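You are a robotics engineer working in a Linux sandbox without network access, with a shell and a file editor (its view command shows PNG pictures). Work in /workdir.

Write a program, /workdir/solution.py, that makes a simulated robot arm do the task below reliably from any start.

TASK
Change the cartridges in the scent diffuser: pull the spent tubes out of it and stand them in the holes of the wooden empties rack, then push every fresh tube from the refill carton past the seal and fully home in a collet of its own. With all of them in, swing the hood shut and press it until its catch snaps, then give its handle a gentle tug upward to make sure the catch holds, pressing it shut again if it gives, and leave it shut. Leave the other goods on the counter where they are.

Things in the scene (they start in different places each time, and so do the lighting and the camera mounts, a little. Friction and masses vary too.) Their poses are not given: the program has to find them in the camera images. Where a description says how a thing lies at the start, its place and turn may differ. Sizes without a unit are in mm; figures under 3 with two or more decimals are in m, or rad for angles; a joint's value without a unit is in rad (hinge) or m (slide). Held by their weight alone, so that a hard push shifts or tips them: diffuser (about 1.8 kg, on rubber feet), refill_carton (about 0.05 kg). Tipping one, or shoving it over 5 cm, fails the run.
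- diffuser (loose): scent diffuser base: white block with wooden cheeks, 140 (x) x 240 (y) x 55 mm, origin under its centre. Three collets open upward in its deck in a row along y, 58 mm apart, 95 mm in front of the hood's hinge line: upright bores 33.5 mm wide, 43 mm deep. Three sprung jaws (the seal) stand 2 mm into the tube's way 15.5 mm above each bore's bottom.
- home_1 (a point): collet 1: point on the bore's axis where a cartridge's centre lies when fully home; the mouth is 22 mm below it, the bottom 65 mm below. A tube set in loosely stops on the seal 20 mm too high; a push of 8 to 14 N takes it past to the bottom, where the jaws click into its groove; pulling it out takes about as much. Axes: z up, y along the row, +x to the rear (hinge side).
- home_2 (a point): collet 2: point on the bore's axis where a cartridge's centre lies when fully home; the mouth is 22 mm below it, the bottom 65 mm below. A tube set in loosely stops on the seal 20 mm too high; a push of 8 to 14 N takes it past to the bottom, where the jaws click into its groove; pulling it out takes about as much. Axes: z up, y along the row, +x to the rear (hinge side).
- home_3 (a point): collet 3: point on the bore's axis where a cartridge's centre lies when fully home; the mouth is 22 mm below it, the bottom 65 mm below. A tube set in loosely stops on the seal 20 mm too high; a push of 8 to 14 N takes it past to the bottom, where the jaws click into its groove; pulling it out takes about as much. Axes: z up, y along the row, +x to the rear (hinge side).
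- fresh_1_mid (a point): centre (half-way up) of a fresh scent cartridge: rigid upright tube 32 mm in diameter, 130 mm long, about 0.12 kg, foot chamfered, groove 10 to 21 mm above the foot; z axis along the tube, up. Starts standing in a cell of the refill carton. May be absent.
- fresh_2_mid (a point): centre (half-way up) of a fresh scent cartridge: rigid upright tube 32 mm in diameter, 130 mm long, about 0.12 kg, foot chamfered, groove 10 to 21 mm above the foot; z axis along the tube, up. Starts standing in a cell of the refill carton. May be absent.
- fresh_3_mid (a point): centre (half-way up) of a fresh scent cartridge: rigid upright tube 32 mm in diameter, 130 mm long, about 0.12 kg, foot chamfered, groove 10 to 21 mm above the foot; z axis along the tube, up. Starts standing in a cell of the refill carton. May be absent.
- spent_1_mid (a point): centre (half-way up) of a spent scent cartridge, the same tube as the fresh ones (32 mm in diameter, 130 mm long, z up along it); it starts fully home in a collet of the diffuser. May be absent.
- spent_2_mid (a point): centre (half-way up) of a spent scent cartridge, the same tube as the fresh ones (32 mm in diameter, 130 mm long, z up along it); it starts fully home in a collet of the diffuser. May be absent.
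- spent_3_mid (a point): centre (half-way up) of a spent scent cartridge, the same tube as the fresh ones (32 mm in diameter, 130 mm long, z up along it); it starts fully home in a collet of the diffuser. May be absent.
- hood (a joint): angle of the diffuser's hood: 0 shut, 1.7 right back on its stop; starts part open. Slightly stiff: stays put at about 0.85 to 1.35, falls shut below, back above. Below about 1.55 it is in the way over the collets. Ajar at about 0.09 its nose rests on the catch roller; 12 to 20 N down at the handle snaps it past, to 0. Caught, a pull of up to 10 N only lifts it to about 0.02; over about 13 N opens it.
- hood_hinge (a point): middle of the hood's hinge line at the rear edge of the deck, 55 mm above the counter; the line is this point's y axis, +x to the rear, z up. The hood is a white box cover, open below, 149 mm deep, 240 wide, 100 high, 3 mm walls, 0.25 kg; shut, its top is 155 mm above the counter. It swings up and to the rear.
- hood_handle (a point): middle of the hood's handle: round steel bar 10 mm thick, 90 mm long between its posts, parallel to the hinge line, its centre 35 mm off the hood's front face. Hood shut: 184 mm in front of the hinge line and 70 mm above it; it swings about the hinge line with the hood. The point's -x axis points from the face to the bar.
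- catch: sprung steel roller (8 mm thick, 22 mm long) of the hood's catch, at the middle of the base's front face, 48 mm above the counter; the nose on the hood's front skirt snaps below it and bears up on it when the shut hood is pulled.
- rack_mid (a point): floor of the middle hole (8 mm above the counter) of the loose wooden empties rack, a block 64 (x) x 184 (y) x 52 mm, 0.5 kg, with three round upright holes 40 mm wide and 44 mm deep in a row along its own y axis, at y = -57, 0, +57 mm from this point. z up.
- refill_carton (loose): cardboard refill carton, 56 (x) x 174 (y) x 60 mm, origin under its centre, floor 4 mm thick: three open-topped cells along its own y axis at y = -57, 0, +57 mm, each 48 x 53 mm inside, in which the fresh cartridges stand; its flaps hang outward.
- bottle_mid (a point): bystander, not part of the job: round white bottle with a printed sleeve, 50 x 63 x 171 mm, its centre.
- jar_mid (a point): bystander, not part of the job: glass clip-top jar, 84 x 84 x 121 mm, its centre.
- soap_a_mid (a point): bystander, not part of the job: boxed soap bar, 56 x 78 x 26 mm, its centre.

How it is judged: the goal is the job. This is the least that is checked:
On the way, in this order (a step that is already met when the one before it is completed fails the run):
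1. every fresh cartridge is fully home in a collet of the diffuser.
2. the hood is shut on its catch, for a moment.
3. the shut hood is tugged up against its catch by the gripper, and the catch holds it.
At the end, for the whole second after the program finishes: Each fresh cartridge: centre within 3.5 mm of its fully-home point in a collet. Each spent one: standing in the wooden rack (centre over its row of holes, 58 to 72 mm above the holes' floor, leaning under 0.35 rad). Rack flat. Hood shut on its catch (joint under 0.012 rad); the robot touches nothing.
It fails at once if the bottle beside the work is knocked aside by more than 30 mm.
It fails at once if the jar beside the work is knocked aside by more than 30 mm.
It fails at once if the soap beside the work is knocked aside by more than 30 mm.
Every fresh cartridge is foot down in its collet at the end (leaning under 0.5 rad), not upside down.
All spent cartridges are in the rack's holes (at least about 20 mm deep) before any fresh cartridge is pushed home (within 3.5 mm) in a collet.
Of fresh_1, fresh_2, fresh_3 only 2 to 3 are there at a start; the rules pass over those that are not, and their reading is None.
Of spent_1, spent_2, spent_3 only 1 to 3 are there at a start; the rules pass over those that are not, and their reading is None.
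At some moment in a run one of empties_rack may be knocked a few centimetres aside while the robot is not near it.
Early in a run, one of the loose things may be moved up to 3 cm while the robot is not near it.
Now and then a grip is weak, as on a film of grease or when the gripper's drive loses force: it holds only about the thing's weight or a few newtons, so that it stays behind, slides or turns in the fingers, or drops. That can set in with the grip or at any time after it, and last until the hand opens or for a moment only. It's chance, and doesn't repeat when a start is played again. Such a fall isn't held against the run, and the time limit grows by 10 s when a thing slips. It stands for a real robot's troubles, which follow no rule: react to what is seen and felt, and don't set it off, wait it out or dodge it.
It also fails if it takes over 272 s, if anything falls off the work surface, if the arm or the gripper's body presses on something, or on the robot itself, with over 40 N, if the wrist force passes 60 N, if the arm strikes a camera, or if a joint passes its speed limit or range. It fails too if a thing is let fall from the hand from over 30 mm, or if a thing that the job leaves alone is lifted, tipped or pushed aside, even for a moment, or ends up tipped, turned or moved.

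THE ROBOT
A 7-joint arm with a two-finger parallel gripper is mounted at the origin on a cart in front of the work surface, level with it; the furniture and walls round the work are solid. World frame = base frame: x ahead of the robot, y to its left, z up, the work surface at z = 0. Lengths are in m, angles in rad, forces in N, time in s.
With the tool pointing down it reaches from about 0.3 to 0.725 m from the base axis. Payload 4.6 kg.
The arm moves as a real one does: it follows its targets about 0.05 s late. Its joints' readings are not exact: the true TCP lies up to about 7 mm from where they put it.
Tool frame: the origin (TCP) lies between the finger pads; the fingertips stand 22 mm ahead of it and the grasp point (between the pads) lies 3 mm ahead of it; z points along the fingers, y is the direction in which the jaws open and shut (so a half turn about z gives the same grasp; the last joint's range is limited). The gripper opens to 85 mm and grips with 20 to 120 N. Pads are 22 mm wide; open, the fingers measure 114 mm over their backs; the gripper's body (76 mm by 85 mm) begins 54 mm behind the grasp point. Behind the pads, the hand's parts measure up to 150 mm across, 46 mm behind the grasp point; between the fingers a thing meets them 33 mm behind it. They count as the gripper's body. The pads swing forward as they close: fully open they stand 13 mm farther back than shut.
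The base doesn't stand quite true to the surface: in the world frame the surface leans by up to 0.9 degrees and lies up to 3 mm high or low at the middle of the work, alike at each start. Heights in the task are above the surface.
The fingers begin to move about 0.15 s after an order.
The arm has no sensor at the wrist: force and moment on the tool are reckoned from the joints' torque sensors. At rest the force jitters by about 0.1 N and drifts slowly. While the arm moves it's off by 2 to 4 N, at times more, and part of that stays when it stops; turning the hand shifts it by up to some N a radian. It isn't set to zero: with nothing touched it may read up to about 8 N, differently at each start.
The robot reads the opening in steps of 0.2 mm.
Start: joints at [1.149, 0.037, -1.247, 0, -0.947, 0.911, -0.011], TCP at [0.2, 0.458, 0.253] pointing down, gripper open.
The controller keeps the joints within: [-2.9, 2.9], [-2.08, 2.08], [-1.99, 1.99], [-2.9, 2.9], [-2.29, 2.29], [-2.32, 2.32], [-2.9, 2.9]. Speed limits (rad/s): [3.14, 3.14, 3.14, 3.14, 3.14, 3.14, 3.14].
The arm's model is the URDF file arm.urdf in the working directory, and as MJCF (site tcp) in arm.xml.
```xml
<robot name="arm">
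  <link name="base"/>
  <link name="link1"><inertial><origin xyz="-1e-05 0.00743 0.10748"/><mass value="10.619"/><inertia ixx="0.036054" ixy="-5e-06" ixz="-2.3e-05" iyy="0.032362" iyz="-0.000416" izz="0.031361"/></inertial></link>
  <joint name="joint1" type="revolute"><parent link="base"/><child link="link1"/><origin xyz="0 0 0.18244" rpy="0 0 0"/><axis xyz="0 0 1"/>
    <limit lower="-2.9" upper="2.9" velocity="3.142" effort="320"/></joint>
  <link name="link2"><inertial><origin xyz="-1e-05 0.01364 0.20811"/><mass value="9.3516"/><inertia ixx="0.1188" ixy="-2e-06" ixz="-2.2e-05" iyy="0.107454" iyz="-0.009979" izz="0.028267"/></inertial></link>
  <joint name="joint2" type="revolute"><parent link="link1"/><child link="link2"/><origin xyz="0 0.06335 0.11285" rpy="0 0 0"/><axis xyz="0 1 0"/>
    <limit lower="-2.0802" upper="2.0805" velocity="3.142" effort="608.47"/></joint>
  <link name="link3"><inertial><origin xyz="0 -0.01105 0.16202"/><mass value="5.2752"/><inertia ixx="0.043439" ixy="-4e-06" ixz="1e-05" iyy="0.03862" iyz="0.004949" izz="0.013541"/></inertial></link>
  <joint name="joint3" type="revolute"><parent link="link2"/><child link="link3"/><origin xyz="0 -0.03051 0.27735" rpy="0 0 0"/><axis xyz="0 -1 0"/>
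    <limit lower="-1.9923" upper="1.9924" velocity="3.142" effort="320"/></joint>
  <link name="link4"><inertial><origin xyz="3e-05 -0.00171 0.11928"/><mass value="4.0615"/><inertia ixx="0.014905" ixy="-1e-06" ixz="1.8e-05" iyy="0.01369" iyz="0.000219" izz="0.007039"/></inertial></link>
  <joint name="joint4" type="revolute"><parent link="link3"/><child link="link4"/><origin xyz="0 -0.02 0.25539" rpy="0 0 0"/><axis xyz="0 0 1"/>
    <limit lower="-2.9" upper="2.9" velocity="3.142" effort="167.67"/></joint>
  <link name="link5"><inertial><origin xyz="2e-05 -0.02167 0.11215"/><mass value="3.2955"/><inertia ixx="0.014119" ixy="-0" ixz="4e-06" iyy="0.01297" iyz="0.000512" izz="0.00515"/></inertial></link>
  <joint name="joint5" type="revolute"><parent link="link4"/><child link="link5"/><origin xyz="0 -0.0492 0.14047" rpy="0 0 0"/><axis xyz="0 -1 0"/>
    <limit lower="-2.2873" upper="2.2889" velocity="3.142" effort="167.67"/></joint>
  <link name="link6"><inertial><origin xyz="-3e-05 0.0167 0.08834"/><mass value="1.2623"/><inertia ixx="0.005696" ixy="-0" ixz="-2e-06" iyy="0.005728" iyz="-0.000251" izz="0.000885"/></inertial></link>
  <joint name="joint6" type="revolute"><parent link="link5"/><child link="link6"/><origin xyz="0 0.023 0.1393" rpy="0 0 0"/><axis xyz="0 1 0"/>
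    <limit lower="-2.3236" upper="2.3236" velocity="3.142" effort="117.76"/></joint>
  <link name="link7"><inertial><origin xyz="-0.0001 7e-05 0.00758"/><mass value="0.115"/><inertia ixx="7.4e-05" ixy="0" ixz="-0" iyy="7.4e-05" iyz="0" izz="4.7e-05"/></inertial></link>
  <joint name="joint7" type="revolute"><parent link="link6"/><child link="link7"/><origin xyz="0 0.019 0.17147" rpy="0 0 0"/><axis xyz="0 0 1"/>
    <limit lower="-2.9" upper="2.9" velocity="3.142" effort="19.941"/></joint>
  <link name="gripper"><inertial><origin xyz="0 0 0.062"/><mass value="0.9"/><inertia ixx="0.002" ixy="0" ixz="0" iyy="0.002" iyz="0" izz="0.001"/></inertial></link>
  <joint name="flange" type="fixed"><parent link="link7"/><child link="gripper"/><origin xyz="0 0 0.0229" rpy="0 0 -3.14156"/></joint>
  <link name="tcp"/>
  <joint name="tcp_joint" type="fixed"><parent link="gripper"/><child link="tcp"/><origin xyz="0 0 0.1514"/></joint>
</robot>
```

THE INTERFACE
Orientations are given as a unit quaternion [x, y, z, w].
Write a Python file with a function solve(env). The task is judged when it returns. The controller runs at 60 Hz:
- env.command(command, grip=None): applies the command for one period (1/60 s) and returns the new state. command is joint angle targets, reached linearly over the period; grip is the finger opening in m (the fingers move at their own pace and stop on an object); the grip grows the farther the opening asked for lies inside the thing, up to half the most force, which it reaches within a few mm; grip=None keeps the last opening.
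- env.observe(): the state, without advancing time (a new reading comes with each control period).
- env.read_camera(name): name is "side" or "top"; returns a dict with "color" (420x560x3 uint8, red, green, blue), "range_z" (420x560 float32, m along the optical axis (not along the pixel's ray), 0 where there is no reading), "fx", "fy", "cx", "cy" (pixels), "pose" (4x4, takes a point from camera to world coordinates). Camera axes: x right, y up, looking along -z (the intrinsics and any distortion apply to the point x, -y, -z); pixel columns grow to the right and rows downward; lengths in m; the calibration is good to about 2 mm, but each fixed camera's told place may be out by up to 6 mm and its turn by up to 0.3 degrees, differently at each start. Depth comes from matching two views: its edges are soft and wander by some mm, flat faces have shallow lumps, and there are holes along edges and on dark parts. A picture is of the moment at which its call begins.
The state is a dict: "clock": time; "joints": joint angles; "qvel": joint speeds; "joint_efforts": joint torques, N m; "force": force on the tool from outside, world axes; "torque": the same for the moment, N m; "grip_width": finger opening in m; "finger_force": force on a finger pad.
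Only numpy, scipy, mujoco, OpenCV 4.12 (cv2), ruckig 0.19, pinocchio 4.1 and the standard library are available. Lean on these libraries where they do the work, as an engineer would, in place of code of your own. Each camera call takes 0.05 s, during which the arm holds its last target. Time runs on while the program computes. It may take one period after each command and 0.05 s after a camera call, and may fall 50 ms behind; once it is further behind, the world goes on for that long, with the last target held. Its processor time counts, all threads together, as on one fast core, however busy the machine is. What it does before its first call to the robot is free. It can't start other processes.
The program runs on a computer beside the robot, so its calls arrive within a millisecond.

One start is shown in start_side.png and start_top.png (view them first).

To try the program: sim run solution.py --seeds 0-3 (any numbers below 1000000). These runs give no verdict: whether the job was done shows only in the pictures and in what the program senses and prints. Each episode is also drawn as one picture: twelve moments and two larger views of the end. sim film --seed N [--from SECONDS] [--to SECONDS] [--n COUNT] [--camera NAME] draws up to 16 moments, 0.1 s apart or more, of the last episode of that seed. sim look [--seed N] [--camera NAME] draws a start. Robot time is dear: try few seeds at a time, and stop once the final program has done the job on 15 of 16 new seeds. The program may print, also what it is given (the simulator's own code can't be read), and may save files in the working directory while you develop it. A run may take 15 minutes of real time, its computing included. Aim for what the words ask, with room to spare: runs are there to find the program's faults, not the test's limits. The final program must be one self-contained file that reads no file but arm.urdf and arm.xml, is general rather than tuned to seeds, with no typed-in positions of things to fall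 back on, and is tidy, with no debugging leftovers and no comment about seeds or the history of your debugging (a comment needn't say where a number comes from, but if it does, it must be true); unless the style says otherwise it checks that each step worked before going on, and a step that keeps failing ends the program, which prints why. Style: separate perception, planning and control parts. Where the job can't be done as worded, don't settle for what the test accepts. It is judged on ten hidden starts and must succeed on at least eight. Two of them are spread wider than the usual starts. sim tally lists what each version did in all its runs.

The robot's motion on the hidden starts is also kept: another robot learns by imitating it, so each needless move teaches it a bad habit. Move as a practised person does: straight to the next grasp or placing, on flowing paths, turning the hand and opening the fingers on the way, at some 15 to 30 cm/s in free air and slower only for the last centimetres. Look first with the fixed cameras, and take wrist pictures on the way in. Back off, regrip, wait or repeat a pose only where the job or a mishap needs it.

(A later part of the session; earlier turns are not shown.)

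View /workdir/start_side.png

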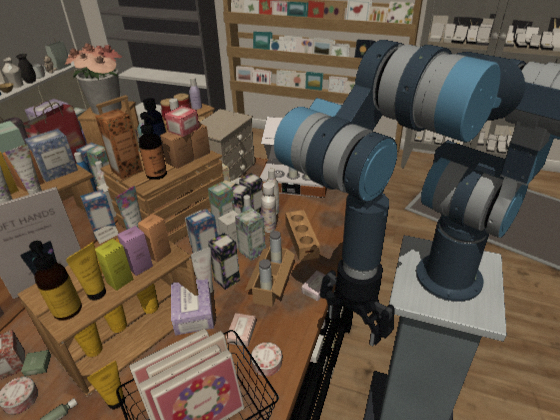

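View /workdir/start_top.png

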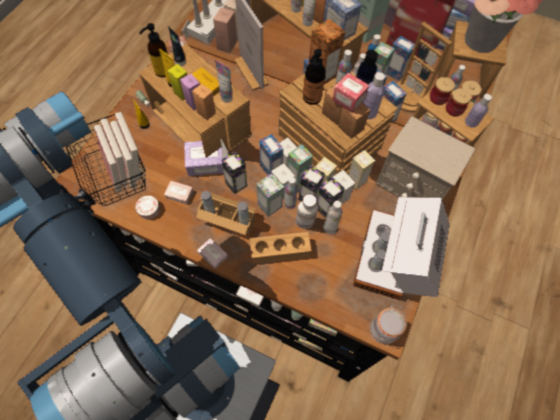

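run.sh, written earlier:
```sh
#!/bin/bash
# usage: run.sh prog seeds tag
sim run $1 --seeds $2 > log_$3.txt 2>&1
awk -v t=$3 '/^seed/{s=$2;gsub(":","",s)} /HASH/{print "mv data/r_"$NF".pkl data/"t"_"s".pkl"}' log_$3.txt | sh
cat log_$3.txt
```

```bash
cd /workdir; python - <<'E'
s=open('solution.py').read()
s=s.replace('''by the rack and the fresh tubes, which both see."""
        def outline():
            return np.vstack([to_counter(self.belief["rack"], RACK_OUTLINE)]
                             + [standing_tube_outline(self.fresh_foot(cell), side.eye) for cell in self.fresh])

        side.align(outline, ["rack"] + [f"fresh{cell}" for cell in self.fresh], self._image_shift(side, outline(), 0.02))
''','''by the things that both see."""
        def outline():
            return np.vstack([to_counter(self.belief["rack"], RACK_OUTLINE), to_counter(self.belief["diffuser"], DECK_OUTLINE)]
                             + [standing_tube_outline(self.fresh_foot(cell), side.eye) for cell in self.fresh])

        keys = ["rack", "diffuser"] + [f"fresh{cell}" for cell in self.fresh]
        side.align(outline, keys, self._image_shift(side, outline(), 0.02), least=0.2)
''')
s=s.replace('''        self.clutter = None         # heights of all the other things
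''','''        self.clutter = None         # heights of all the other things
        self.side_eye = None
''').replace('''        self.see_hand(side)

    def _level''','''        self.see_hand(side)
        self.side_eye = side.eye

    def _level''')
s+='''

# ---------------------------------------------------------------------------------------- planning

class Path:
    """Hand poses along a rounded polyline, with a speed limit at each."""

    SPEED, BRAKING, SIDEWAYS = 0.29, 0.55, 1.2       # m/s, m/s^2, m/s^2
    METRIC = np.array([1, 1, 1, 0.2, 0.3, 0.3])      # turns count as way, too
    STEP = 0.002

    def __init__(self, corners, rounding=0.02, slow_start=(), slow_end=(), end_speed=0.0):
        """slow_start and slow_end are (length, speed) pairs, counted from that end of the path."""
        corners = np.array(corners)
        way = self._way(corners)
        ticks = np.linspace(0, way[-1], max(3, round(way[-1] / self.STEP)))
        poses = np.stack([np.interp(ticks, way, column) for column in corners.T], 1)
        pad = round(4 * rounding / self.STEP) + 1
        poses = np.pad(poses, ((pad, pad), (0, 0)), "reflect", reflect_type="odd")
        self.poses = gaussian_filter1d(poses, rounding / self.STEP, axis=0)[pad:-pad]
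        self.way, self.end_speed = self._way(self.poses), end_speed
        heading = np.gradient(self.poses[:, :3], self.way, axis=0)
        bend = np.linalg.norm(np.gradient(heading, self.way, axis=0), axis=1)
        limit = np.minimum(self.SPEED, np.sqrt(self.SIDEWAYS / np.maximum(bend, 1e-6)))
        for distance, zones in ((self.way, slow_start), (self.way[-1] - self.way, slow_end)):
            for length, speed in zones:
                limit = np.where(distance <= length, np.minimum(limit, speed), limit)
        room = limit ** 2 + 2 * self.BRAKING * self.way
        self.limit = np.sqrt(np.minimum.accumulate(room[::-1])[::-1] - 2 * self.BRAKING * self.way)

    def _way(self, poses):
        return np.r_[0, np.cumsum(np.linalg.norm(np.diff(poses, axis=0) * self.METRIC, axis=1) + 1e-9)]

    def at(self, way):
        return np.array([np.interp(way, self.way, column) for column in self.poses.T])


def upper_hull(values):
    """The lowest concave profile that lies over evenly spaced values."""
    hull = []
    for i, value in enumerate(values):
        while len(hull) > 1 and ((values[hull[-1]] - values[hull[-2]]) * (i - hull[-2])
                                 <= (value - values[hull[-2]]) * (hull[-1] - hull[-2])):
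            hull.pop()
        hull.append(i)
    return np.interp(np.arange(len(values)), hull, values[hull])


class Planner:
    """Hand poses and routes that keep clear of what stands on the counter."""

    SHOULDER, WRIST_TO_TCP = np.array([0.0, 0.0, 0.295]), 0.346
    BAR_AHEAD = 0.007           # of the TCP, when the handle is held

    def __init__(self, perception):
        self.see, self.belief = perception, perception.belief

    def heights(self, without=None, hood=True):
        """Height map of everything, but for the tube that stands at `without`."""
        heights, diffuser = self.see.clutter.copy(), self.belief["diffuser"]
        solids = [to_counter(diffuser, box_corners((-0.07, 0.07), (-0.12, 0.12), (DECK_Z,))),
                  to_counter(self.belief["rack"], box_corners((-0.032, 0.032), (-0.092, 0.092), (RACK_Z,))),
                  to_counter(self.belief["carton"], box_corners((-0.04, 0.04), (-0.09, 0.09), (CARTON_Z,)))]
        if hood:
            solids += [on_hood(diffuser, HOOD_CORNERS), on_hood(diffuser, HANDLE_CORNERS)]
        solids += [arc(foot + TUBE_LENGTH * UP, TUBE_RADIUS - 0.002, 12)[:, 0] for foot in self.see.standing_tubes()
                   if without is None or np.linalg.norm((foot - without)[:2]) > 0.01]
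        for corners in solids:
            inside = Plan.footprint(corners)
            heights[inside] = np.maximum(heights[inside], corners[:, 2].max())
        return heights

    @staticmethod
    def clearances(heights, poses, opening):
        """Least distance from the hand to the height map, for each of some poses at about one place."""
        near = (heights > 0.07) & (abs(Plan.XY - poses[0][:2]) < 0.13).all(-1)
        points = np.vstack([np.c_[Plan.XY[near], heights[near]], np.zeros(3)])
        half = opening / 2
        # Fingers, their roots, knuckles, outer links and body: half width, half span, reach ahead of the TCP.
        parts = np.array([(0.011, half + 0.0145, 0.022), (0.014, half + 0.024, -0.006), (0.02, half + 0.033, -0.02),
                          (0.02, 0.071, -0.052), (0.038, 0.043, -0.051)])
        result = []
        for pose in poses:
            x, y, z = ((points - pose[:3]) @ tool_axes(pose)).T
            gaps = np.maximum(np.stack([abs(x), abs(y), z])[None] - parts[:, :, None], 0)
            result.append(np.sqrt((gaps ** 2).sum(1).min()))
        return np.array(result)

    @staticmethod
    def _headings(position, step):
        """Headings of the jaws that keep the last joint well inside its range."""
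        return np.arctan2(position[1], position[0]) - np.pi / 2 + np.arange(-2.4, 2.4, step)

    def tube_grip(self, foot, heading, opening, facing_camera=False):
        """(cost, hand pose) for holding a tube that stands at foot, coming from a given heading.

        With the jaws in line with the side camera, touch tells what that camera cannot, and the other way round."""
        position = foot + HANG * UP
        headings = self._headings(position, 0.1)
        headings = headings[abs(headings - heading) < 1.75]
        poses = np.array([[*position, h, 0.0, 0.0] for h in headings])
        gaps = self.clearances(self.heights(without=foot), poses, opening)
        costs = 0.5 * abs(headings - heading) + 150 * np.maximum(0.018 - gaps, 0)
        if facing_camera:
            sight = foot - self.see.side_eye
            costs += 1.5 * abs(np.sin(headings - np.arctan2(sight[1], sight[0])))
        return costs.min(), poses[costs.argmin()]

    def stretch(self, position, axes):
        return np.linalg.norm(position - self.WRIST_TO_TCP * axes[:, 2] - self.SHOULDER, axis=-1)

    def handle_grip(self, heading, opening):
        """The hand's pose on the handle as a function of the hood's angle.

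        The hand leans away from the hood as it shuts, and toward the robot as far as its reach asks for."""
        def pose_at(angle, turn, lean, along, spare):
            diffuser = self.belief["diffuser"]
            bar = on_hood([*diffuser[:3], angle], HANDLE + [0, along, 0])
            outward = unit(bar * [1, 1, 0])
            tilt = (np.interp(angle, [0, 0.6, HOOD_OPEN], [lean, 0.28, 0.18]) * rot_z(diffuser[2])[:, 0]
                    + spare * min(max(angle, 0) / 1.1, 1) * outward)
            pose = np.r_[bar, diffuser[2] + turn, tilt[1], -tilt[0]]
            return shifted(pose, -self.BAR_AHEAD * tool_axes(pose)[:, 2])

        def within_reach(spare):
            poses = [pose_at(angle, 0, 0.4, 0, spare) for angle in (1.1, 1.4, HOOD_OPEN)]
            return all(self.stretch(p[:3] - 0.06 * tool_axes(p)[:, 2], tool_axes(p)) < 0.765 for p in poses)

        diffuser = self.belief["diffuser"]
        allowed = self._headings(diffuser, 0.1)
        turn = min((t for t in np.pi * np.arange(-2, 3) if allowed[0] < diffuser[2] + t < allowed[-1]),
                   key=lambda t: abs(diffuser[2] + t - heading))
        spare = next((s for s in np.arange(0, 0.6, 0.04) if within_reach(s)), 0.6)
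        styles = [(lean, along) for lean in (0.4, 0.28) for along in (0.0, -0.02, 0.02)]
        gaps = self.clearances(self.heights(hood=False), [pose_at(0, turn, *s, spare) for s in styles], opening)
        style = styles[np.minimum(gaps, 0.018).argmax()]
        return lambda angle: pose_at(angle, turn, *style, spare)

    def route(self, start, way_out, goal, way_in, hang=None):
        """Corners from start to goal: straight out, over or round what is in between, and straight in."""
        heights = self.heights()
        parts = [(0.058, 0.045), (0.088, 0.012)]                  # radius, least height of the TCP over it
        if hang is not None:
            parts.append((TUBE_RADIUS + 0.016, hang + 0.03))
        floor = np.max([cv2.dilate(heights, Plan.disc(radius)) + over for radius, over in parts], 0)
        first, last = shifted(start, way_out), shifted(goal, way_in)
        share = np.linspace(0, 1, 41)
        span = (last - first)[:2]
        eased = share ** 2 * (3 - 2 * share)
        options = []
        for bulge in (0, 0.07, -0.07, 0.15, -0.15, 0.25, -0.25, 0.35, -0.35):
            poses = first + (last - first) * np.where(np.arange(6) < 3, share[:, None], eased[:, None])
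            poses[:, :2] += bulge * (4 * share * (1 - share))[:, None] * [span[1], -span[0]]
            poses[:, 2] = upper_hull(np.maximum(poses[:, 2], floor[Plan.cells(poses)]))
            poses[:, 2] += 0.05 * np.linalg.norm(span) * 4 * share * (1 - share)
            corners = np.vstack([start, poses, goal])
            cost = np.linalg.norm(np.diff(corners[:, :3], axis=0), axis=1).sum() + 0.5 * poses[:, 2].max()
            cost += 20 * max(self.stretch(poses[:, :3], TOOL_DOWN)[8:-8].max() - 0.78, 0)
            cost += 20 * max(0.36 - np.linalg.norm(poses[:, :2], axis=1).min(), 0)
            options.append((cost, corners))
        return min(options, key=lambda option: option[0])[1]


# ----------------------------------------------------------------------------------------- control

class Bump(Mishap):
    """The hand met something on its way."""


class LostGrip(Mishap):
    """What was held is no longer between the fingers."""


def beyond(force, band):
    """The part of a force that exceeds the reading's uncertainty."""
    size = np.linalg.norm(force)
    return force * max(1 - band / size, 0) if size else force


class Controller:
    """Streams hand poses to the arm, and yields to force where the hand touches things."""

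    YIELD = 0.0025              # m/s per N
    JOINT_STEP = 2.2 * DT

    def __init__(self, env, belief):
        self.env, self.belief = env, belief
        self.state = env.observe()
        self.q = self.state["joints"].copy()
        self.opening = 0.085
        self.held_width = None
        self.forces = deque([self.state["force"]], maxlen=30)
        self.pose = np.zeros(6)
        self.here()

    def here(self):
        """The commanded pose, by the latest belief."""
        position, axes = self.belief.hand(self.q)
        side = np.cross(-UP, axes[:, 2])
        lean = side * np.arccos(np.clip(-axes[2, 2], -1, 1)) / max(np.linalg.norm(side), 1e-9)
        jaws = rotation(-lean) @ axes[:, 1]
        turn = np.arctan2(jaws[1], jaws[0]) - self.pose[3]
        self.pose = np.r_[position, self.pose[3] + (turn + np.pi) % (2 * np.pi) - np.pi, lean[:2]]
        return self.pose

    def actual(self):
        return self.belief.hand(self.state["joints"])[0]

    def step(self, pose):
        change = self.belief.joints_for(self.q, pose) - self.q
        self.q = self.q + change * min(1, self.JOINT_STEP / max(abs(change).max(), 1e-9))
        self.pose = pose
        self.state = self.env.command(self.q, self.opening)
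        self.forces.append(self.state["force"])
        if self.held_width is not None and self.state["grip_width"] < self.held_width - 0.004:
            self.held_width = None
            raise LostGrip("the tube slipped out of the fingers")

    def force(self, count=1):
        return np.mean(list(self.forces)[-count:], 0)

    def stop(self):
        """Drop the lead that the command has over the arm."""
        self.q = self.state["joints"].copy()
        self.here()

    def glide(self, length, speed_at, end_speed=0.0):
        """Ways from 0 to length, one a period, with bounded speed, acceleration and jerk."""
        generator, wanted, result = ruckig.Ruckig(1, DT), ruckig.InputParameter(1), ruckig.OutputParameter(1)
        wanted.target_position, wanted.target_velocity = [length], [end_speed]
        wanted.max_acceleration, wanted.max_jerk = [0.9], [9.0]
        while True:
            ahead = wanted.current_position[0] + 0.07 * wanted.current_velocity[0]
            wanted.max_velocity = [max(min(speed_at(wanted.current_position[0]), speed_at(ahead)), end_speed)]
            outcome = generator.update(wanted, result)
            yield min(result.new_position[0], length)
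            if outcome != ruckig.Result.Working or result.new_position[0] >= length:
                return
            result.pass_to_input(wanted)

    def follow(self, path, opening=None, pulling=0.0):
        """Run along a path, setting the fingers once under way; larger forces are allowed over the first `pulling`."""
        for way in self.glide(path.way[-1], lambda w: np.interp(w, path.way, path.limit), path.end_speed):
            if opening is not None and way > min(0.06, path.way[-1] / 3):
                self.opening = opening
            try:
                self.step(path.at(way))
            except LostGrip:
                self._brake(path, way)
                raise
            jolt = np.linalg.norm(self.force() - np.median(self.forces, 0))
            if jolt > (35 if way < pulling else 13):
                self.stop()
                raise Bump("the hand met something")

    def _brake(self, path, way):
        speed = np.linalg.norm((path.at(way) - path.at(way - 1e-4))[:3]) / 1e-4 * np.interp(way, path.way, path.limit)
        for speed in np.arange(speed, 0, -1.5 * DT):
            way += speed * DT
            self.step(path.at(way))

    def close_on(self, width, final, doubt):
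        """Close on a thing that cannot give way, centring the hand on it; doubt is how far off it may be."""
        self.here()
        rest, calm = self.force(6), 0
        self.opening = min(self.opening, width + 2 * doubt)
        for _ in range(120):
            if self.state["grip_width"] < width + 2 * doubt + 0.025:
                self.opening = max(self.opening - 0.045 * DT, final)
            force = self.force(2) - rest
            jaws = tool_axes(self.pose)[:, 1]
            sideways = beyond((force @ jaws) * jaws, 0.8)
            others = beyond(force - (force @ jaws) * jaws, 2.5)
            self.step(shifted(self.pose, np.clip(self.YIELD * sideways + 0.0008 * others, -0.04, 0.04) * DT))
            gripping = self.state["finger_force"] > 15 or self.opening <= final
            calm = calm + 1 if gripping and np.linalg.norm(sideways) < 1.0 else 0
            if self.state["finger_force"] > 15:
                self.opening = final
            if calm >= (4 if self.state["finger_force"] > 15 else 20):
                break
        return self.state["finger_force"] > 5 and abs(self.state["grip_width"] - width) < 0.004

    def begin_opening(self, opening):
        self.held_width, self.opening = None, opening
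        self.step(self.here())

    def finish_opening(self):
        self.here()
        for _ in range(60):
            self.step(self.pose)
            if self.state["grip_width"] > self.opening - 0.008 and self.state["finger_force"] < 1:
                break
        self.forces = deque([self.state["force"]], maxlen=self.forces.maxlen)

    def lower(self, floor, rim, speed_at, push, overrun, snug, rest):
        """Lower the held tube, sliding down chamfers, until it bears the force `push`.

        floor and rim are heights of the TCP. Returns the height left over the floor, or None if nothing
        had stopped the hand at `overrun` below it. In a snug bore the hand yields sideways all the way."""
        trail, touching, speed = deque(maxlen=6), False, 0.0
        for _ in range(480):
            force, height = self.force() - rest, self.actual()[2] - floor
            trail.append(height)
            if force[2] > 0.85 * push and len(trail) == trail.maxlen and trail[0] - height < 0.0005:
                return height
            if height < -overrun:
                return None
            pose = self.pose.copy()
            if force[2] > 3.5:
                if not touching:
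                    pose[2] = max(pose[2], floor + height - 0.0006)
                speed = min(speed_at(height), 0.0012 * (push - force[2]))
            else:
                speed = min(speed_at(height), max(speed, speed_at(rim - floor)) + 0.5 * DT)
            touching = force[2] > (2.5 if touching else 3.5)
            if touching or (snug and floor + height < rim - 0.001):
                pose[:2] += np.clip(self.YIELD * beyond(force[:2], 1.2), -0.03, 0.03) * DT
            pose[2] -= speed * DT
            self.step(pose)
        return height


class HandleHold:
    """The hand on the hood's handle: it follows the handle's arc and yields across it."""

    def __init__(self, control, grip, angle, rest):
        self.control, self.grip, self.angle, self.rest = control, grip, angle, rest
        self.offset = control.pose - grip(angle)
        self.radius = np.linalg.norm(HANDLE)
        self.slack = 0

    def opening_force(self):
        """Force with which the hand drives the handle toward open."""
        return -(self.control.force() - self.rest) @ self._tangent()

    def _tangent(self):
        diffuser = self.control.belief["diffuser"]
        return unit(on_hood([*diffuser[:3], self.angle + 1e-3], HANDLE) - on_hood([*diffuser[:3], self.angle], HANDLE))

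    def _go(self, angle):
        control, tangent = self.control, self._tangent()
        force = control.force(2) - self.rest
        across = beyond(force - (force @ tangent) * tangent, 1.5)
        self.offset[:3] += np.clip(0.0015 * across, -0.03, 0.03) * DT
        self.angle = angle
        control.step(self.grip(angle) + self.offset)
        self.slack = self.slack + 1 if control.state["finger_force"] < 1 else 0
        if self.slack > 5:
            raise LostGrip("the handle slipped out of the fingers")

    def swing(self, goal, end_speed=0.0):
        """Swing the hood to an angle; returns False if it is stopped on the way."""
        start, sign = self.angle, np.sign(goal - self.angle)
        length = abs(goal - start) * self.radius
        for way in self.control.glide(length, lambda w: np.clip(np.sqrt(0.8 * max(length - 0.008 - w, 0)), 0.05, 0.2), end_speed):
            self._go(start + sign * way / self.radius)
            if sign * self.opening_force() > 8:
                return False
        return True

    def press(self):
        """Press until the catch has snapped and the hood lies on the base; False if nothing resists."""
        peak, snapped = 0.0, False
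        for _ in range(360):
            force = -self.opening_force()
            peak = max(peak, force)
            snapped = snapped or (peak > 8 and force < 0.35 * peak)
            if force > (8 if snapped else 23):
                return True
            if self.angle < -0.08:
                return False
            speed = min(0.02 if snapped else 0.035, 0.002 * (27 - force))
            self._go(self.angle - speed * DT / self.radius)
        return False

    def tug(self, pull=7.0):
        """Pull up gently and let off again; returns whether the hood stayed down."""
        slack, held = self.angle, 0
        for _ in range(240):
            force = self.opening_force()
            if force < -2:
                slack = self.angle
            if (self.angle - slack) * self.radius > 0.011:
                return False
            held += force > pull - 1
            if held > 20:
                break
            self._go(self.angle + np.clip(0.0018 * (pull - force), -0.01, 0.014) * DT / self.radius)
        while self.opening_force() > -1 and self.angle > slack:
            self._go(self.angle - 0.015 * DT / self.radius)
        return held > 20


# --------------------------------------------------------------------------------------------- job

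class Job:
    TRIES = 4
    TUBE_OPENING, HANDLE_OPENING = 0.056, 0.036
    TUBE_SQUEEZE, HANDLE_SQUEEZE = 0.022, 0.0083     # openings asked for while holding

    def __init__(self, env, arm):
        self.belief = Belief(arm)
        self.see = Perception(env, self.belief)
        self.plan = Planner(self.see)
        self.hand = Controller(env, self.belief)
        self.way_out = np.zeros(3)      # the straight move that frees the hand from where it is
        self.touched = False            # whether the arm has been tied to the diffuser by touch
        self.refilled = set()

    def run(self):
        self.see.survey()
        self.attempt("opening the hood", self.open_hood)
        while self.see.loaded:
            self.attempt("taking out a spent cartridge", self.take_out)
        while self.see.fresh:
            self.attempt("putting in a fresh cartridge", self.put_in)
        self.attempt("shutting the hood", self.shut_hood)

    def attempt(self, name, step):
        for tries in range(self.TRIES):
            try:
                return step(tries > 0)
            except Mishap as mishap:
                print(f"{name}: {mishap}")
                self.back_off()
        raise Failure(f"{name} failed {self.TRIES} times")

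    def back_off(self):
        """Let go, draw the hand back and look at everything again."""
        if self.hand.held_width is not None:
            raise Failure("stuck with a tube in the hand")
        self.hand.begin_opening(max(self.hand.opening, self.hand.state["grip_width"] + 0.024))
        self.hand.finish_opening()
        start = self.hand.here()
        self.hand.follow(Path([start, shifted(start, -0.05 * tool_axes(start)[:, 2])]), pulling=0.02)
        self.way_out = np.zeros(3)
        pictures = self.see.take("side", "top")
        self.see.see_hand(pictures[0])
        self.see.see_hood(pictures)
        self.see.see_diffuser(pictures)
        self.see.see_carton(pictures)

    def travel(self, goal, way_in, opening=None, slow_end=(), slow_start=(), pulling=0.0):
        hang = None if self.hand.held_width is None else self.belief["held"][1]
        corners = self.plan.route(self.hand.here(), self.way_out, goal, way_in, hang)
        self.hand.follow(Path(corners, slow_start=slow_start, slow_end=slow_end), opening, pulling)
        self.way_out = np.zeros(3)

    # The hood.

    def take_handle(self, look, angle=None):
        grip = self.plan.handle_grip(self.hand.pose[3], self.HANDLE_OPENING)

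        def target():
            at = min(self.belief["diffuser"][3], HOOD_OPEN - 0.015) if angle is None else angle
            return at, grip(at), -tool_axes(grip(at))[:, 2]

        at, pose, back = target()
        if look:
            self.travel(shifted(pose, 0.05 * back), 0.005 * back, self.HANDLE_OPENING)
            pictures = self.see.take("side", "top")
            self.see.see_hand(pictures[0])
            self.see.see_diffuser(pictures)
            at, pose, back = target()
            self.hand.follow(Path([self.hand.here(), shifted(pose, 0.035 * back), pose], 0.006, slow_end=[(0.02, 0.07)]))
        else:
            self.travel(pose, 0.06 * back, self.HANDLE_OPENING, slow_end=[(0.02, 0.07)])
        rest = self.hand.force(8)
        if not self.hand.close_on(0.010, self.HANDLE_SQUEEZE, 0.003):
            raise Mishap("the fingers missed the handle")
        return HandleHold(self.hand, grip, at, rest)

    def open_hood(self, _):
        self.take_handle(look=True).swing(HOOD_OPEN - 0.055)
        self.hand.begin_opening(self.HANDLE_OPENING)
        pictures = self.see.take("side", "top")
        self.see.see_hand(pictures[0])
        angle = self.see.see_hood(pictures)
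        self.see.check_collets(pictures)
        self.see.see_rack(pictures)
        self.hand.finish_opening()
        self.way_out = -0.04 * tool_axes(self.hand.pose)[:, 2]
        if angle < 1.55:
            raise Mishap("the hood is not fully open")
        self.belief.reset("diffuser", HOOD_OPEN, 3)

    def shut_hood(self, again):
        hold = self.take_handle(look=again)
        if hold.angle > 0.2:
            hold.swing(0.14, end_speed=0.035)
            hold.rest = hold.rest if hold.angle > 0.15 else np.median(self.hand.forces, 0)
        for _ in range(3):
            if not hold.press():
                raise Mishap("the handle slid in the fingers")
            if hold.tug():
                break
            print("the hood came up under the tug")
        else:
            raise Mishap("the catch does not hold")
        self.hand.begin_opening(self.HANDLE_OPENING - 0.004)
        self.hand.finish_opening()
        start = self.hand.here()
        self.hand.follow(Path([start, shifted(start, -0.06 * tool_axes(start)[:, 2])], slow_start=[(0.015, 0.08)]))
        if self.see.see_hood(self.see.take("side", "top")) > 0.05:
            raise Mishap("the hood is ajar")

    # The cartridges.

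    def pick(self, pose, opening, doubt):
        self.travel(pose, 0.075 * UP, opening, slow_end=[(0.02, 0.08)], slow_start=[(0.01, 0.1)])
        if not self.hand.close_on(2 * TUBE_RADIUS, self.TUBE_SQUEEZE, doubt):
            return False
        self.hand.held_width = self.hand.state["grip_width"]
        self.belief.reset("held", [0.0, HANG])
        return True

    def over(self, seat, pose, height):
        """The hand pose, turned as in pose, that holds the tube's foot at a height over seat."""
        return np.r_[seat + height * UP - tool_axes(pose) @ self.belief.foot_in_hand(), pose[3:]]

    def insert(self, seat, pose, depth, speeds, push, overrun, pitch, snug):
        """Lower the held tube into a hole from above it, feeling round for the hole if it lands on the rim."""
        hand = self.hand
        entry = self.over(seat, pose, depth + 0.005)
        floor = entry[2] - depth - 0.005

        def speed_at(height):
            return np.interp(height, *speeds)

        start = hand.here()
        lined_up = shifted(entry, max(start[2] - entry[2] - 0.015, 0.005) * UP)
        try:
            hand.follow(Path([start, lined_up, entry], 0.006, slow_end=[(0.025, 0.06)], end_speed=speed_at(depth)))
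        except Bump:
            entry[2] = hand.pose[2]
        rest = np.median(hand.forces, 0)
        x, y = tool_axes(pose)[:, :2].T
        ring = [(np.cos(a), np.sin(a)) for a in np.radians([0, 180, 240, 300, 60, 120])]
        wide = [(r * np.cos(a), r * np.sin(a)) for r, a in zip([2, 1.73] * 6, np.radians(np.arange(0, 360, 30)))]
        for across, along in ring + wide:
            left = hand.lower(floor, floor + depth, speed_at, push, overrun, snug, rest)
            if left is None or left < depth - 0.007:
                return left
            print("the tube landed on the rim")
            raised = shifted(hand.pose, 0.005 * UP)
            beside = shifted(entry, pitch * (across * x + along * y))
            beside[2] = raised[2]
            hand.follow(Path([hand.pose, raised, beside], 0.001), pulling=1.0)
            rest = hand.force(4)
        raise Failure("the tube finds no hole")

    def take_out(self, again):
        see, hand = self.see, self.hand
        opening = self.TUBE_OPENING + (0 if self.touched else 0.008)
        grips = {i: self.plan.tube_grip(see.collet(i), hand.pose[3], opening, facing_camera=True) for i in see.loaded}
        collet = min(grips, key=lambda i: grips[i][0] + 3 * np.linalg.norm(grips[i][1][:2] - self.belief["rack"][:2]))
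        # After a slip the tube may stand higher, on the seal.
        pose = shifted(grips[collet][1], 0.008 * again * UP)
        if not self.pick(pose, opening, 0.003 if self.touched else 0.008):
            if hand.state["grip_width"] < 2 * TUBE_RADIUS - 0.004:
                see.loaded.discard(collet)
                self.back_off()
                return
            raise Mishap("the fingers do not hold the tube")
        see.feel_foot(hand.state["joints"], lambda: see.collet(collet), "diffuser", [0.0007, 0.0009, 0.0005])
        self.touched = True

        free = set(range(3)) - see.racked
        grips = {i: self.plan.tube_grip(see.hole(i), hand.pose[3], self.TUBE_OPENING - 0.006) for i in free}
        hole = min(grips, key=lambda i: grips[i][0] + 3 * np.linalg.norm(grips[i][1][:2] - hand.pose[:2]))
        pose = grips[hole][1]
        depth = RACK_Z - RACK_FLOOR
        # The look at the rack is taken from over the tubes in it, since it may have been knocked aside.
        height = TUBE_LENGTH + 0.015 if see.racked else depth + 0.04
        self.way_out = (DECK_Z - COLLET_FLOOR + 0.04) * UP
        see.loaded.discard(collet)
        try:
            self.travel(self.over(see.hole(hole), pose, height), 0.01 * UP,
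                        slow_start=[(0.008, 0.03), (0.04, 0.12)], pulling=0.03)
        except LostGrip:
            see.loaded.add(collet)
            raise
        side, = see.take("side")
        see.see_hand(side)
        see.see_rack([side])
        see.see_held_tube(side)
        speeds = [0.004, 0.012, depth - 0.01, depth - 0.003], [0.02, 0.07, 0.07, 0.035]
        self.insert(see.hole(hole), pose, depth, speeds, push=5, overrun=0.03, pitch=0.009, snug=False)
        joints = hand.state["joints"]
        hand.begin_opening(self.TUBE_OPENING - 0.006)
        see.feel_foot(joints, lambda: see.hole(hole), "rack", [0.004, 0.004, 0.0007])
        see.racked.add(hole)
        pictures = see.take("top", "side")
        see.check_collets(pictures[:1])
        see.see_carton(pictures)
        hand.finish_opening()
        self.way_out = 0.055 * UP

    def put_in(self, _):
        see, hand = self.see, self.hand
        grips = {c: self.plan.tube_grip(see.fresh_foot(c), hand.pose[3], self.TUBE_OPENING) for c in see.fresh}
        cell = min(grips, key=lambda c: grips[c][0] + 3 * np.linalg.norm(grips[c][1][:2] - self.belief["diffuser"][:2]))
        if not self.pick(grips[cell][1], self.TUBE_OPENING, 0.002):
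            raise Mishap("the fingers missed the tube")
        see.feel_foot(hand.state["joints"], lambda: see.fresh_foot(cell), f"fresh{cell}", [0.0007, 0.1, 0.0005])

        free = set(range(3)) - see.loaded
        grips = {i: self.plan.tube_grip(see.collet(i), hand.pose[3], self.TUBE_OPENING, facing_camera=True) for i in free}
        collet = min(grips, key=lambda i: grips[i][0] - 3 * np.linalg.norm(grips[i][1][:2] - hand.pose[:2]))
        pose = grips[collet][1]
        depth = DECK_Z - COLLET_FLOOR
        self.way_out = (CARTON_Z - CARTON_FLOOR + 0.04) * UP
        see.fresh.discard(cell)
        try:
            self.travel(self.over(see.collet(collet), pose, depth + 0.035), 0.02 * UP, slow_start=[(0.05, 0.13)])
        except LostGrip:
            see.fresh.add(cell)
            raise
        side, = see.take("side")
        see.see_hand(side)
        see.see_held_tube(side)
        speeds = [0.003, 0.008, 0.022, 0.03, depth - 0.008, depth - 0.004], [0.018, 0.03, 0.03, 0.045, 0.045, 0.025]
        left = self.insert(see.collet(collet), pose, depth, speeds, push=22, overrun=0.006, pitch=0.006, snug=True)
        if left is not None and left < 0.004:
            see.feel_foot(hand.state["joints"], lambda: see.collet(collet), "diffuser", [0.0008, 0.0008, 0.0007])
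        else:
            self.push_home(collet, speeds)
        see.loaded.add(collet)
        hand.begin_opening(self.TUBE_OPENING)
        if see.fresh:
            see.see_carton(see.take("top", "side"))
        hand.finish_opening()
        self.way_out = 0.055 * UP

    def push_home(self, collet, speeds):
        """Take a new grip on a tube that slid in the fingers and may still stand on the seal, and push again."""
        hand = self.hand
        for _ in range(self.TRIES):
            print("the tube slid in the fingers: pushing it again")
            hand.begin_opening(self.TUBE_OPENING)
            hand.finish_opening()
            floor = self.see.collet(collet)[2] + HANG - 0.004
            hand.follow(Path([hand.here(), np.r_[hand.pose[:2], floor + 0.02, hand.pose[3:]]]))
            rest = hand.force(4)
            if (hand.close_on(2 * TUBE_RADIUS, self.TUBE_SQUEEZE, 0.002) and hand.lower(
                    floor, floor + 0.043, lambda h: np.interp(h, *speeds), 22, 0.006, True, rest) is not None):
                return
        raise Failure("a fresh cartridge does not go home")


def solve(env):
    try:
        Job(env, Arm()).run()
    except Failure as failure:
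        print(f"stopped: {failure}")
'''
open('solution.py','w').write(s)
E
cat > dev.py <<'E'
import sys,time,traceback; sys.path.insert(0,'/workdir')
import numpy as np
from rec import Rec
import solution as S
np.set_printoptions(precision=1,suppress=True,linewidth=200)
def solve(env):
    env=Rec(env);clk=lambda:env.observe()['clock']
    def wrap(cls,name,show=None,quiet=False):
        f=getattr(cls,name)
        def g(self,*a,**k):
            t=time.process_time();c=clk();r=f(self,*a,**k);dt=time.process_time()-t
            msg=f"{c:6.2f} {name} cpu{dt*1e3:.0f} {show(self,a,r) if show else ''}"
            env.notes.append(msg)
            if not quiet: print(msg)
            return r
        setattr(cls,name,g)
    of=S.Belief.fuse
    def fuse(self,m,k,n):
        v=m();r=of(self,m,k,n);print('       fuse',k[-1],v*1e3,r,'held',self['held']*1e3);return r
    S.Belief.fuse=fuse
    ot=S.Perception.take
    def take(self,*n):
        env.notes.append(('belief',len(env.pics),self.belief.x.copy(),self.belief.cov.copy(),set(self.fresh),set(self.loaded),set(self.racked)));return ot(self,*n)
    S.Perception.take=take
    wrap(S.Perception,'survey',lambda s,a,r:(s.fresh,s.loaded,s.belief['diffuser']*1e3))
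    wrap(S.Perception,'see_hand',lambda s,a,r:r,True)
    wrap(S.Perception,'see_hood',lambda s,a,r:round(r,3))
    wrap(S.Perception,'see_held_tube',lambda s,a,r:s.belief['held']*1e3,True)
    wrap(S.Perception,'check_collets',lambda s,a,r:s.loaded)
    for n in('see_rack','see_carton','see_diffuser'): wrap(S.Perception,n,None,True)
    for n in('route','tube_grip','handle_grip'): wrap(S.Planner,n,None,True)
    wrap(S.Controller,'close_on',lambda s,a,r:(r,s.state['grip_width'],round(s.state['finger_force'])),True)
    wrap(S.Controller,'lower',lambda s,a,r:None if r is None else round(r*1e3,1))
    for n in('swing','press','tug'): wrap(S.HandleHold,n,lambda s,a,r:(r,round(s.angle,3),s.offset[:3]*1e3))
    try: S.solve(env)
    except Exception: print(traceback.format_exc())
    finally: env.save()
E
time ./run.sh dev.py 0-3 a
```

```text
seed 0: ran (59.81 s, 0.49 s of it while the program computed)
  peaks (forces smoothed over 0.04 s; joint_speed as a share of its limit): {'wrist_N': 20.48, 'joint_speed': 0.35}
  printed:
           fuse top [-6.5 -5.7 -4.7] True held [0. 0.]
      0.24 see_hood cpu27 1.245
      0.37 check_collets cpu2 {0, 2}
      0.00 survey cpu1316 ({0, 1, 2}, {0, 2}, array([  556.3,  -326.8, -1240.4,  1281.2]))
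      5.50 swing cpu93 (True, np.float64(1.645), array([0.3, 0.1, 0.1]))
      6.62 see_hood cpu36 1.68
      6.62 check_collets cpu4 {0, 2}
           fuse diffuser [ 0.3  0.6 -0. ] True held [ -0.4 117.1]
     12.75 lower cpu75 -1.2
           fuse rack [0.6 0.2 1.2] True held [ -0.4 116.2]
     14.08 check_collets cpu3 {0}
           fuse diffuser [ 0.   0.6 -0. ] True held [ -0. 117.]
     20.63 lower cpu61 -0.4
           fuse rack [0.7 0.3 0.4] True held [ -0.1 116.9]
     21.92 check_collets cpu3 set()
           fuse fresh0 [-0.1 -0.1  0.1] True held [  0.1 116.9]
     28.10 lower cpu103 0.0
           fuse diffuser [ 1.  1. -0.] True held [ -0.9 117.1]
           fuse fresh1 [-0.1 -0.   0.2] True held [  0.1 116.8]
     37.85 lower cpu94 -0.1
           fuse diffuser [1.4 0.2 0.1] True held [ -1.1 116.8]
           fuse fresh2 [-0.1  0.4  0.2] True held [  0.1 116.8]
     47.83 lower cpu114 -0.1
           fuse diffuser [0.1 0.1 0.1] True held [  0.4 116.7]
     52.85 swing cpu170 (True, np.float64(0.14), array([-0.3, -0.7,  5.2]))
     54.98 press cpu76 (True, np.float64(-0.008), array([ 0.1, -0.6,  5.2]))
     56.07 tug cpu100 (np.True_, np.float64(-0.003), array([-0.6, -0.5,  5.3]))
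     58.40 see_hood cpu39 0.015
    HASH de34a4
seed 1: ran (61.27 s, 0.5 s of it while the program computed)
  peaks (forces smoothed over 0.04 s; joint_speed as a share of its limit): {'wrist_N': 21.29, 'joint_speed': 0.27}
  printed:
           fuse top [-13.6 -10.4 -10.7] True held [0. 0.]
      0.24 see_hood cpu27 1.035
      0.37 check_collets cpu4 {0, 1, 2}
      0.00 survey cpu1295 ({0, 1}, {0, 1, 2}, array([  567.8,  -277.7, -1196.6,  1029. ]))
      5.17 swing cpu127 (True, np.float64(1.645), array([-0.1, -0.1,  0.5]))
      6.58 see_hood cpu59 1.68
      6.58 check_collets cpu4 {0, 1, 2}
           fuse diffuser [0.1 0.6 0.1] True held [ -0.1 117. ]
    taking out a spent cartridge: the tube slipped out of the fingers
     11.16 see_hood cpu32 1.725
           fuse diffuser [ 0.1  0.3 -7.9] True held [ -0.1 124.9]
     16.47 lower cpu61 1.8
           fuse rack [ 0.6  0.  -1.8] True held [ -0.1 124.8]
     17.63 check_collets cpu3 {0, 1}
           fuse diffuser [0.2 0.3 0.1] True held [ -0.2 116.9]
     25.33 lower cpu70 -3.4
           fuse rack [ 0.6 -0.1  3.4] True held [  0.3 116. ]
     26.78 check_collets cpu3 {0}
           fuse diffuser [ 0.1  0.5 -0.1] True held [ -0.1 117.1]
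     35.03 lower cpu73 -1.5
           fuse rack [0.3 0.5 1.5] True held [  0.4 116.9]
     36.38 check_collets cpu3 set()
           fuse fresh0 [ 0.  -0.1  0.2] True held [ -0.  116.8]
     42.42 lower cpu102 0.3
           fuse diffuser [ 1.4  1.2 -0.3] True held [ -1.  116.9]
           fuse fresh1 [0.  0.1 0. ] True held [ -0. 117.]
     49.48 lower cpu151 0.6
           fuse diffuser [ 0.4  0.5 -0.6] True held [ -0.4 117. ]
     54.27 swing cpu213 (True, np.float64(0.14), array([0.4, 0.2, 4.8]))
     56.40 press cpu118 (True, np.float64(-0.008), array([0.5, 0.2, 4.8]))
     57.48 tug cpu138 (np.True_, np.float64(-0.003), array([0.2, 0.4, 4.9]))
     59.90 see_hood cpu59 0.015
    HASH d9a1a4
seed 2: ran (59.13 s, 0.5 s of it while the program computed)
  peaks (forces smoothed over 0.04 s; joint_speed as a share of its limit): {'wrist_N': 19.28, 'joint_speed': 0.35}
  printed:
           fuse top [-4.4 -2.1 -1.3] True held [0. 0.]
      0.22 see_hood cpu25 1.2
      0.36 check_collets cpu1 {0, 2}
      0.00 survey cpu1114 ({0, 1, 2}, {0, 2}, array([  566.8,  -350.8, -1403.9,  1205.1]))
      5.58 swing cpu113 (True, np.float64(1.645), array([ 0.1, -0. ,  0.6]))
      6.78 see_hood cpu40 1.635
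      6.78 check_collets cpu3 {0, 2}
           fuse diffuser [ 0.2  1.5 -0.1] True held [ -0.1 117.3]
     13.74 lower cpu79 -1.7
           fuse rack [ 0.7 -0.   1.7] True held [ -0.6 115.6]
     15.11 check_collets cpu3 {2}
           fuse diffuser [ 0.1  0.4 -0. ] True held [ -0.1 117. ]
     23.64 lower cpu63 -0.8
           fuse rack [ 0.5 -0.2  0.8] True held [ -0.1 116.3]
     24.96 check_collets cpu3 set()
           fuse fresh2 [-0.   0.   0.1] True held [  0.  116.9]
     31.09 lower cpu105 0.3
           fuse diffuser [ 0.2  0.3 -0.3] True held [  0.1 116.8]
           fuse fresh1 [-0.  -0.1  0.1] True held [  0.  116.9]
     39.09 lower cpu105 0.2
           fuse diffuser [ 0.2  0.4 -0.2] True held [ -0.1 116.7]
           fuse fresh0 [-0.1  0.   0.1] True held [  0.1 116.9]
     47.33 lower cpu106 0.1
           fuse diffuser [ 0.3  0.3 -0.1] True held [ -0.1 116.8]
     52.12 swing cpu185 (True, np.float64(0.14), array([ 0.1, -0.7,  3.8]))
     54.26 press cpu87 (True, np.float64(-0.005), array([-0. , -0.5,  3.9]))
     55.34 tug cpu118 (np.True_, np.float64(-0.0), array([-0.4, -0.4,  3.9]))
     57.74 see_hood cpu39 0.015
    HASH 3e19bb
seed 3: ran (79.88 s, 0.89 s of it while the program computed)
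  peaks (forces smoothed over 0.04 s; joint_speed as a share of its limit): {'wrist_N': 27.67, 'joint_speed': 0.39}
  printed:
           fuse top [3.4 1.8 2.2] True held [0. 0.]
      0.26 see_hood cpu32 1.035
      0.39 check_collets cpu3 {0, 1, 2}
      0.00 survey cpu1390 ({0, 1, 2}, {0, 1, 2}, array([ 479.6, -256.5, -892. , 1044.3]))
      5.10 swing cpu117 (True, np.float64(1.645), array([0.2, 0.3, 0.2]))
      6.52 see_hood cpu47 1.635
      6.52 check_collets cpu1 {0, 1, 2}
           fuse diffuser [ 0.3  1.4 -0. ] True held [ -0.3 117.3]
     12.22 lower cpu73 -1.0
           fuse rack [0.7 0.1 1. ] True held [  0.4 116.1]
     13.53 check_collets cpu3 {0, 1}
           fuse diffuser [ 0.3  1.  -0.2] True held [ -0.2 117.1]
     19.87 lower cpu52 0.2
           fuse rack [ 0.8  0.1 -0.2] True held [ -0.2 117.6]
     21.13 check_collets cpu4 {0}
           fuse diffuser [ 0.4  0.7 -0.2] True held [ -0.3 117.2]
     27.92 lower cpu68 0.1
           fuse rack [ 0.7  0.2 -0.1] True held [  0.6 117.7]
     29.18 check_collets cpu3 set()
           fuse fresh0 [0.1 0.2 0.1] True held [ -0.1 116.9]
     35.82 lower cpu103 -0.9
           fuse diffuser [0.6 0.8 0.9] True held [ -0.9 116.5]
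           fuse fresh1 [-0.1  0.1  0.2] True held [  0.1 116.8]
     45.63 lower cpu115 -0.4
           fuse diffuser [-0.2  2.8  0.4] True held [  1.2 116.7]
           fuse fresh2 [-0.1 -0.   0.1] True held [  0.1 116.9]
     55.40 lower cpu119 -0.1
           fuse diffuser [-0.4  1.4  0.1] True held [  1.  116.9]
     60.23 swing cpu244 (True, np.float64(0.14), array([ 0.6, -0.5,  2.4]))
     62.37 press cpu205 (False, np.float64(-0.08), array([-10.8,  -9.5,   2.5]))
    shutting the hood: the handle slid in the fingers
     65.12 see_hood cpu56 0.09
     67.38 press cpu149 (False, np.float64(-0.081), array([-1.4, -4.1,  0.3]))
    shutting the hood: the handle slid in the fingers
     70.49 see_hood cpu56 0.015
     72.35 press cpu58 (False, np.float64(-0.08), array([-3. , -1.5,  0.3]))
    shutting the hood: the handle slid in the fingers
     73.83 see_hood cpu59 0.03
     75.84 press cpu16 (True, np.float64(-0.003), array([-0.1, -0.3,  0.5]))
     75.96 tug cpu192 (np.True_, np.float64(0.007), array([-0.7, -0. ,  0.7]))
     78.46 see_hood cpu80 0.015
    HASH 4e9a37
seed 0 drawn, picture: /workdir/pics/film_23_0.png
seed 1 drawn, picture: /workdir/pics/film_23_1.png
seed 2 drawn, picture: /workdir/pics/film_23_2.png
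seed 3 drawn, picture: /workdir/pics/film_23_3.png
4 run

real	4m6.501s
user	0m0.079s
sys	0m0.043s
```

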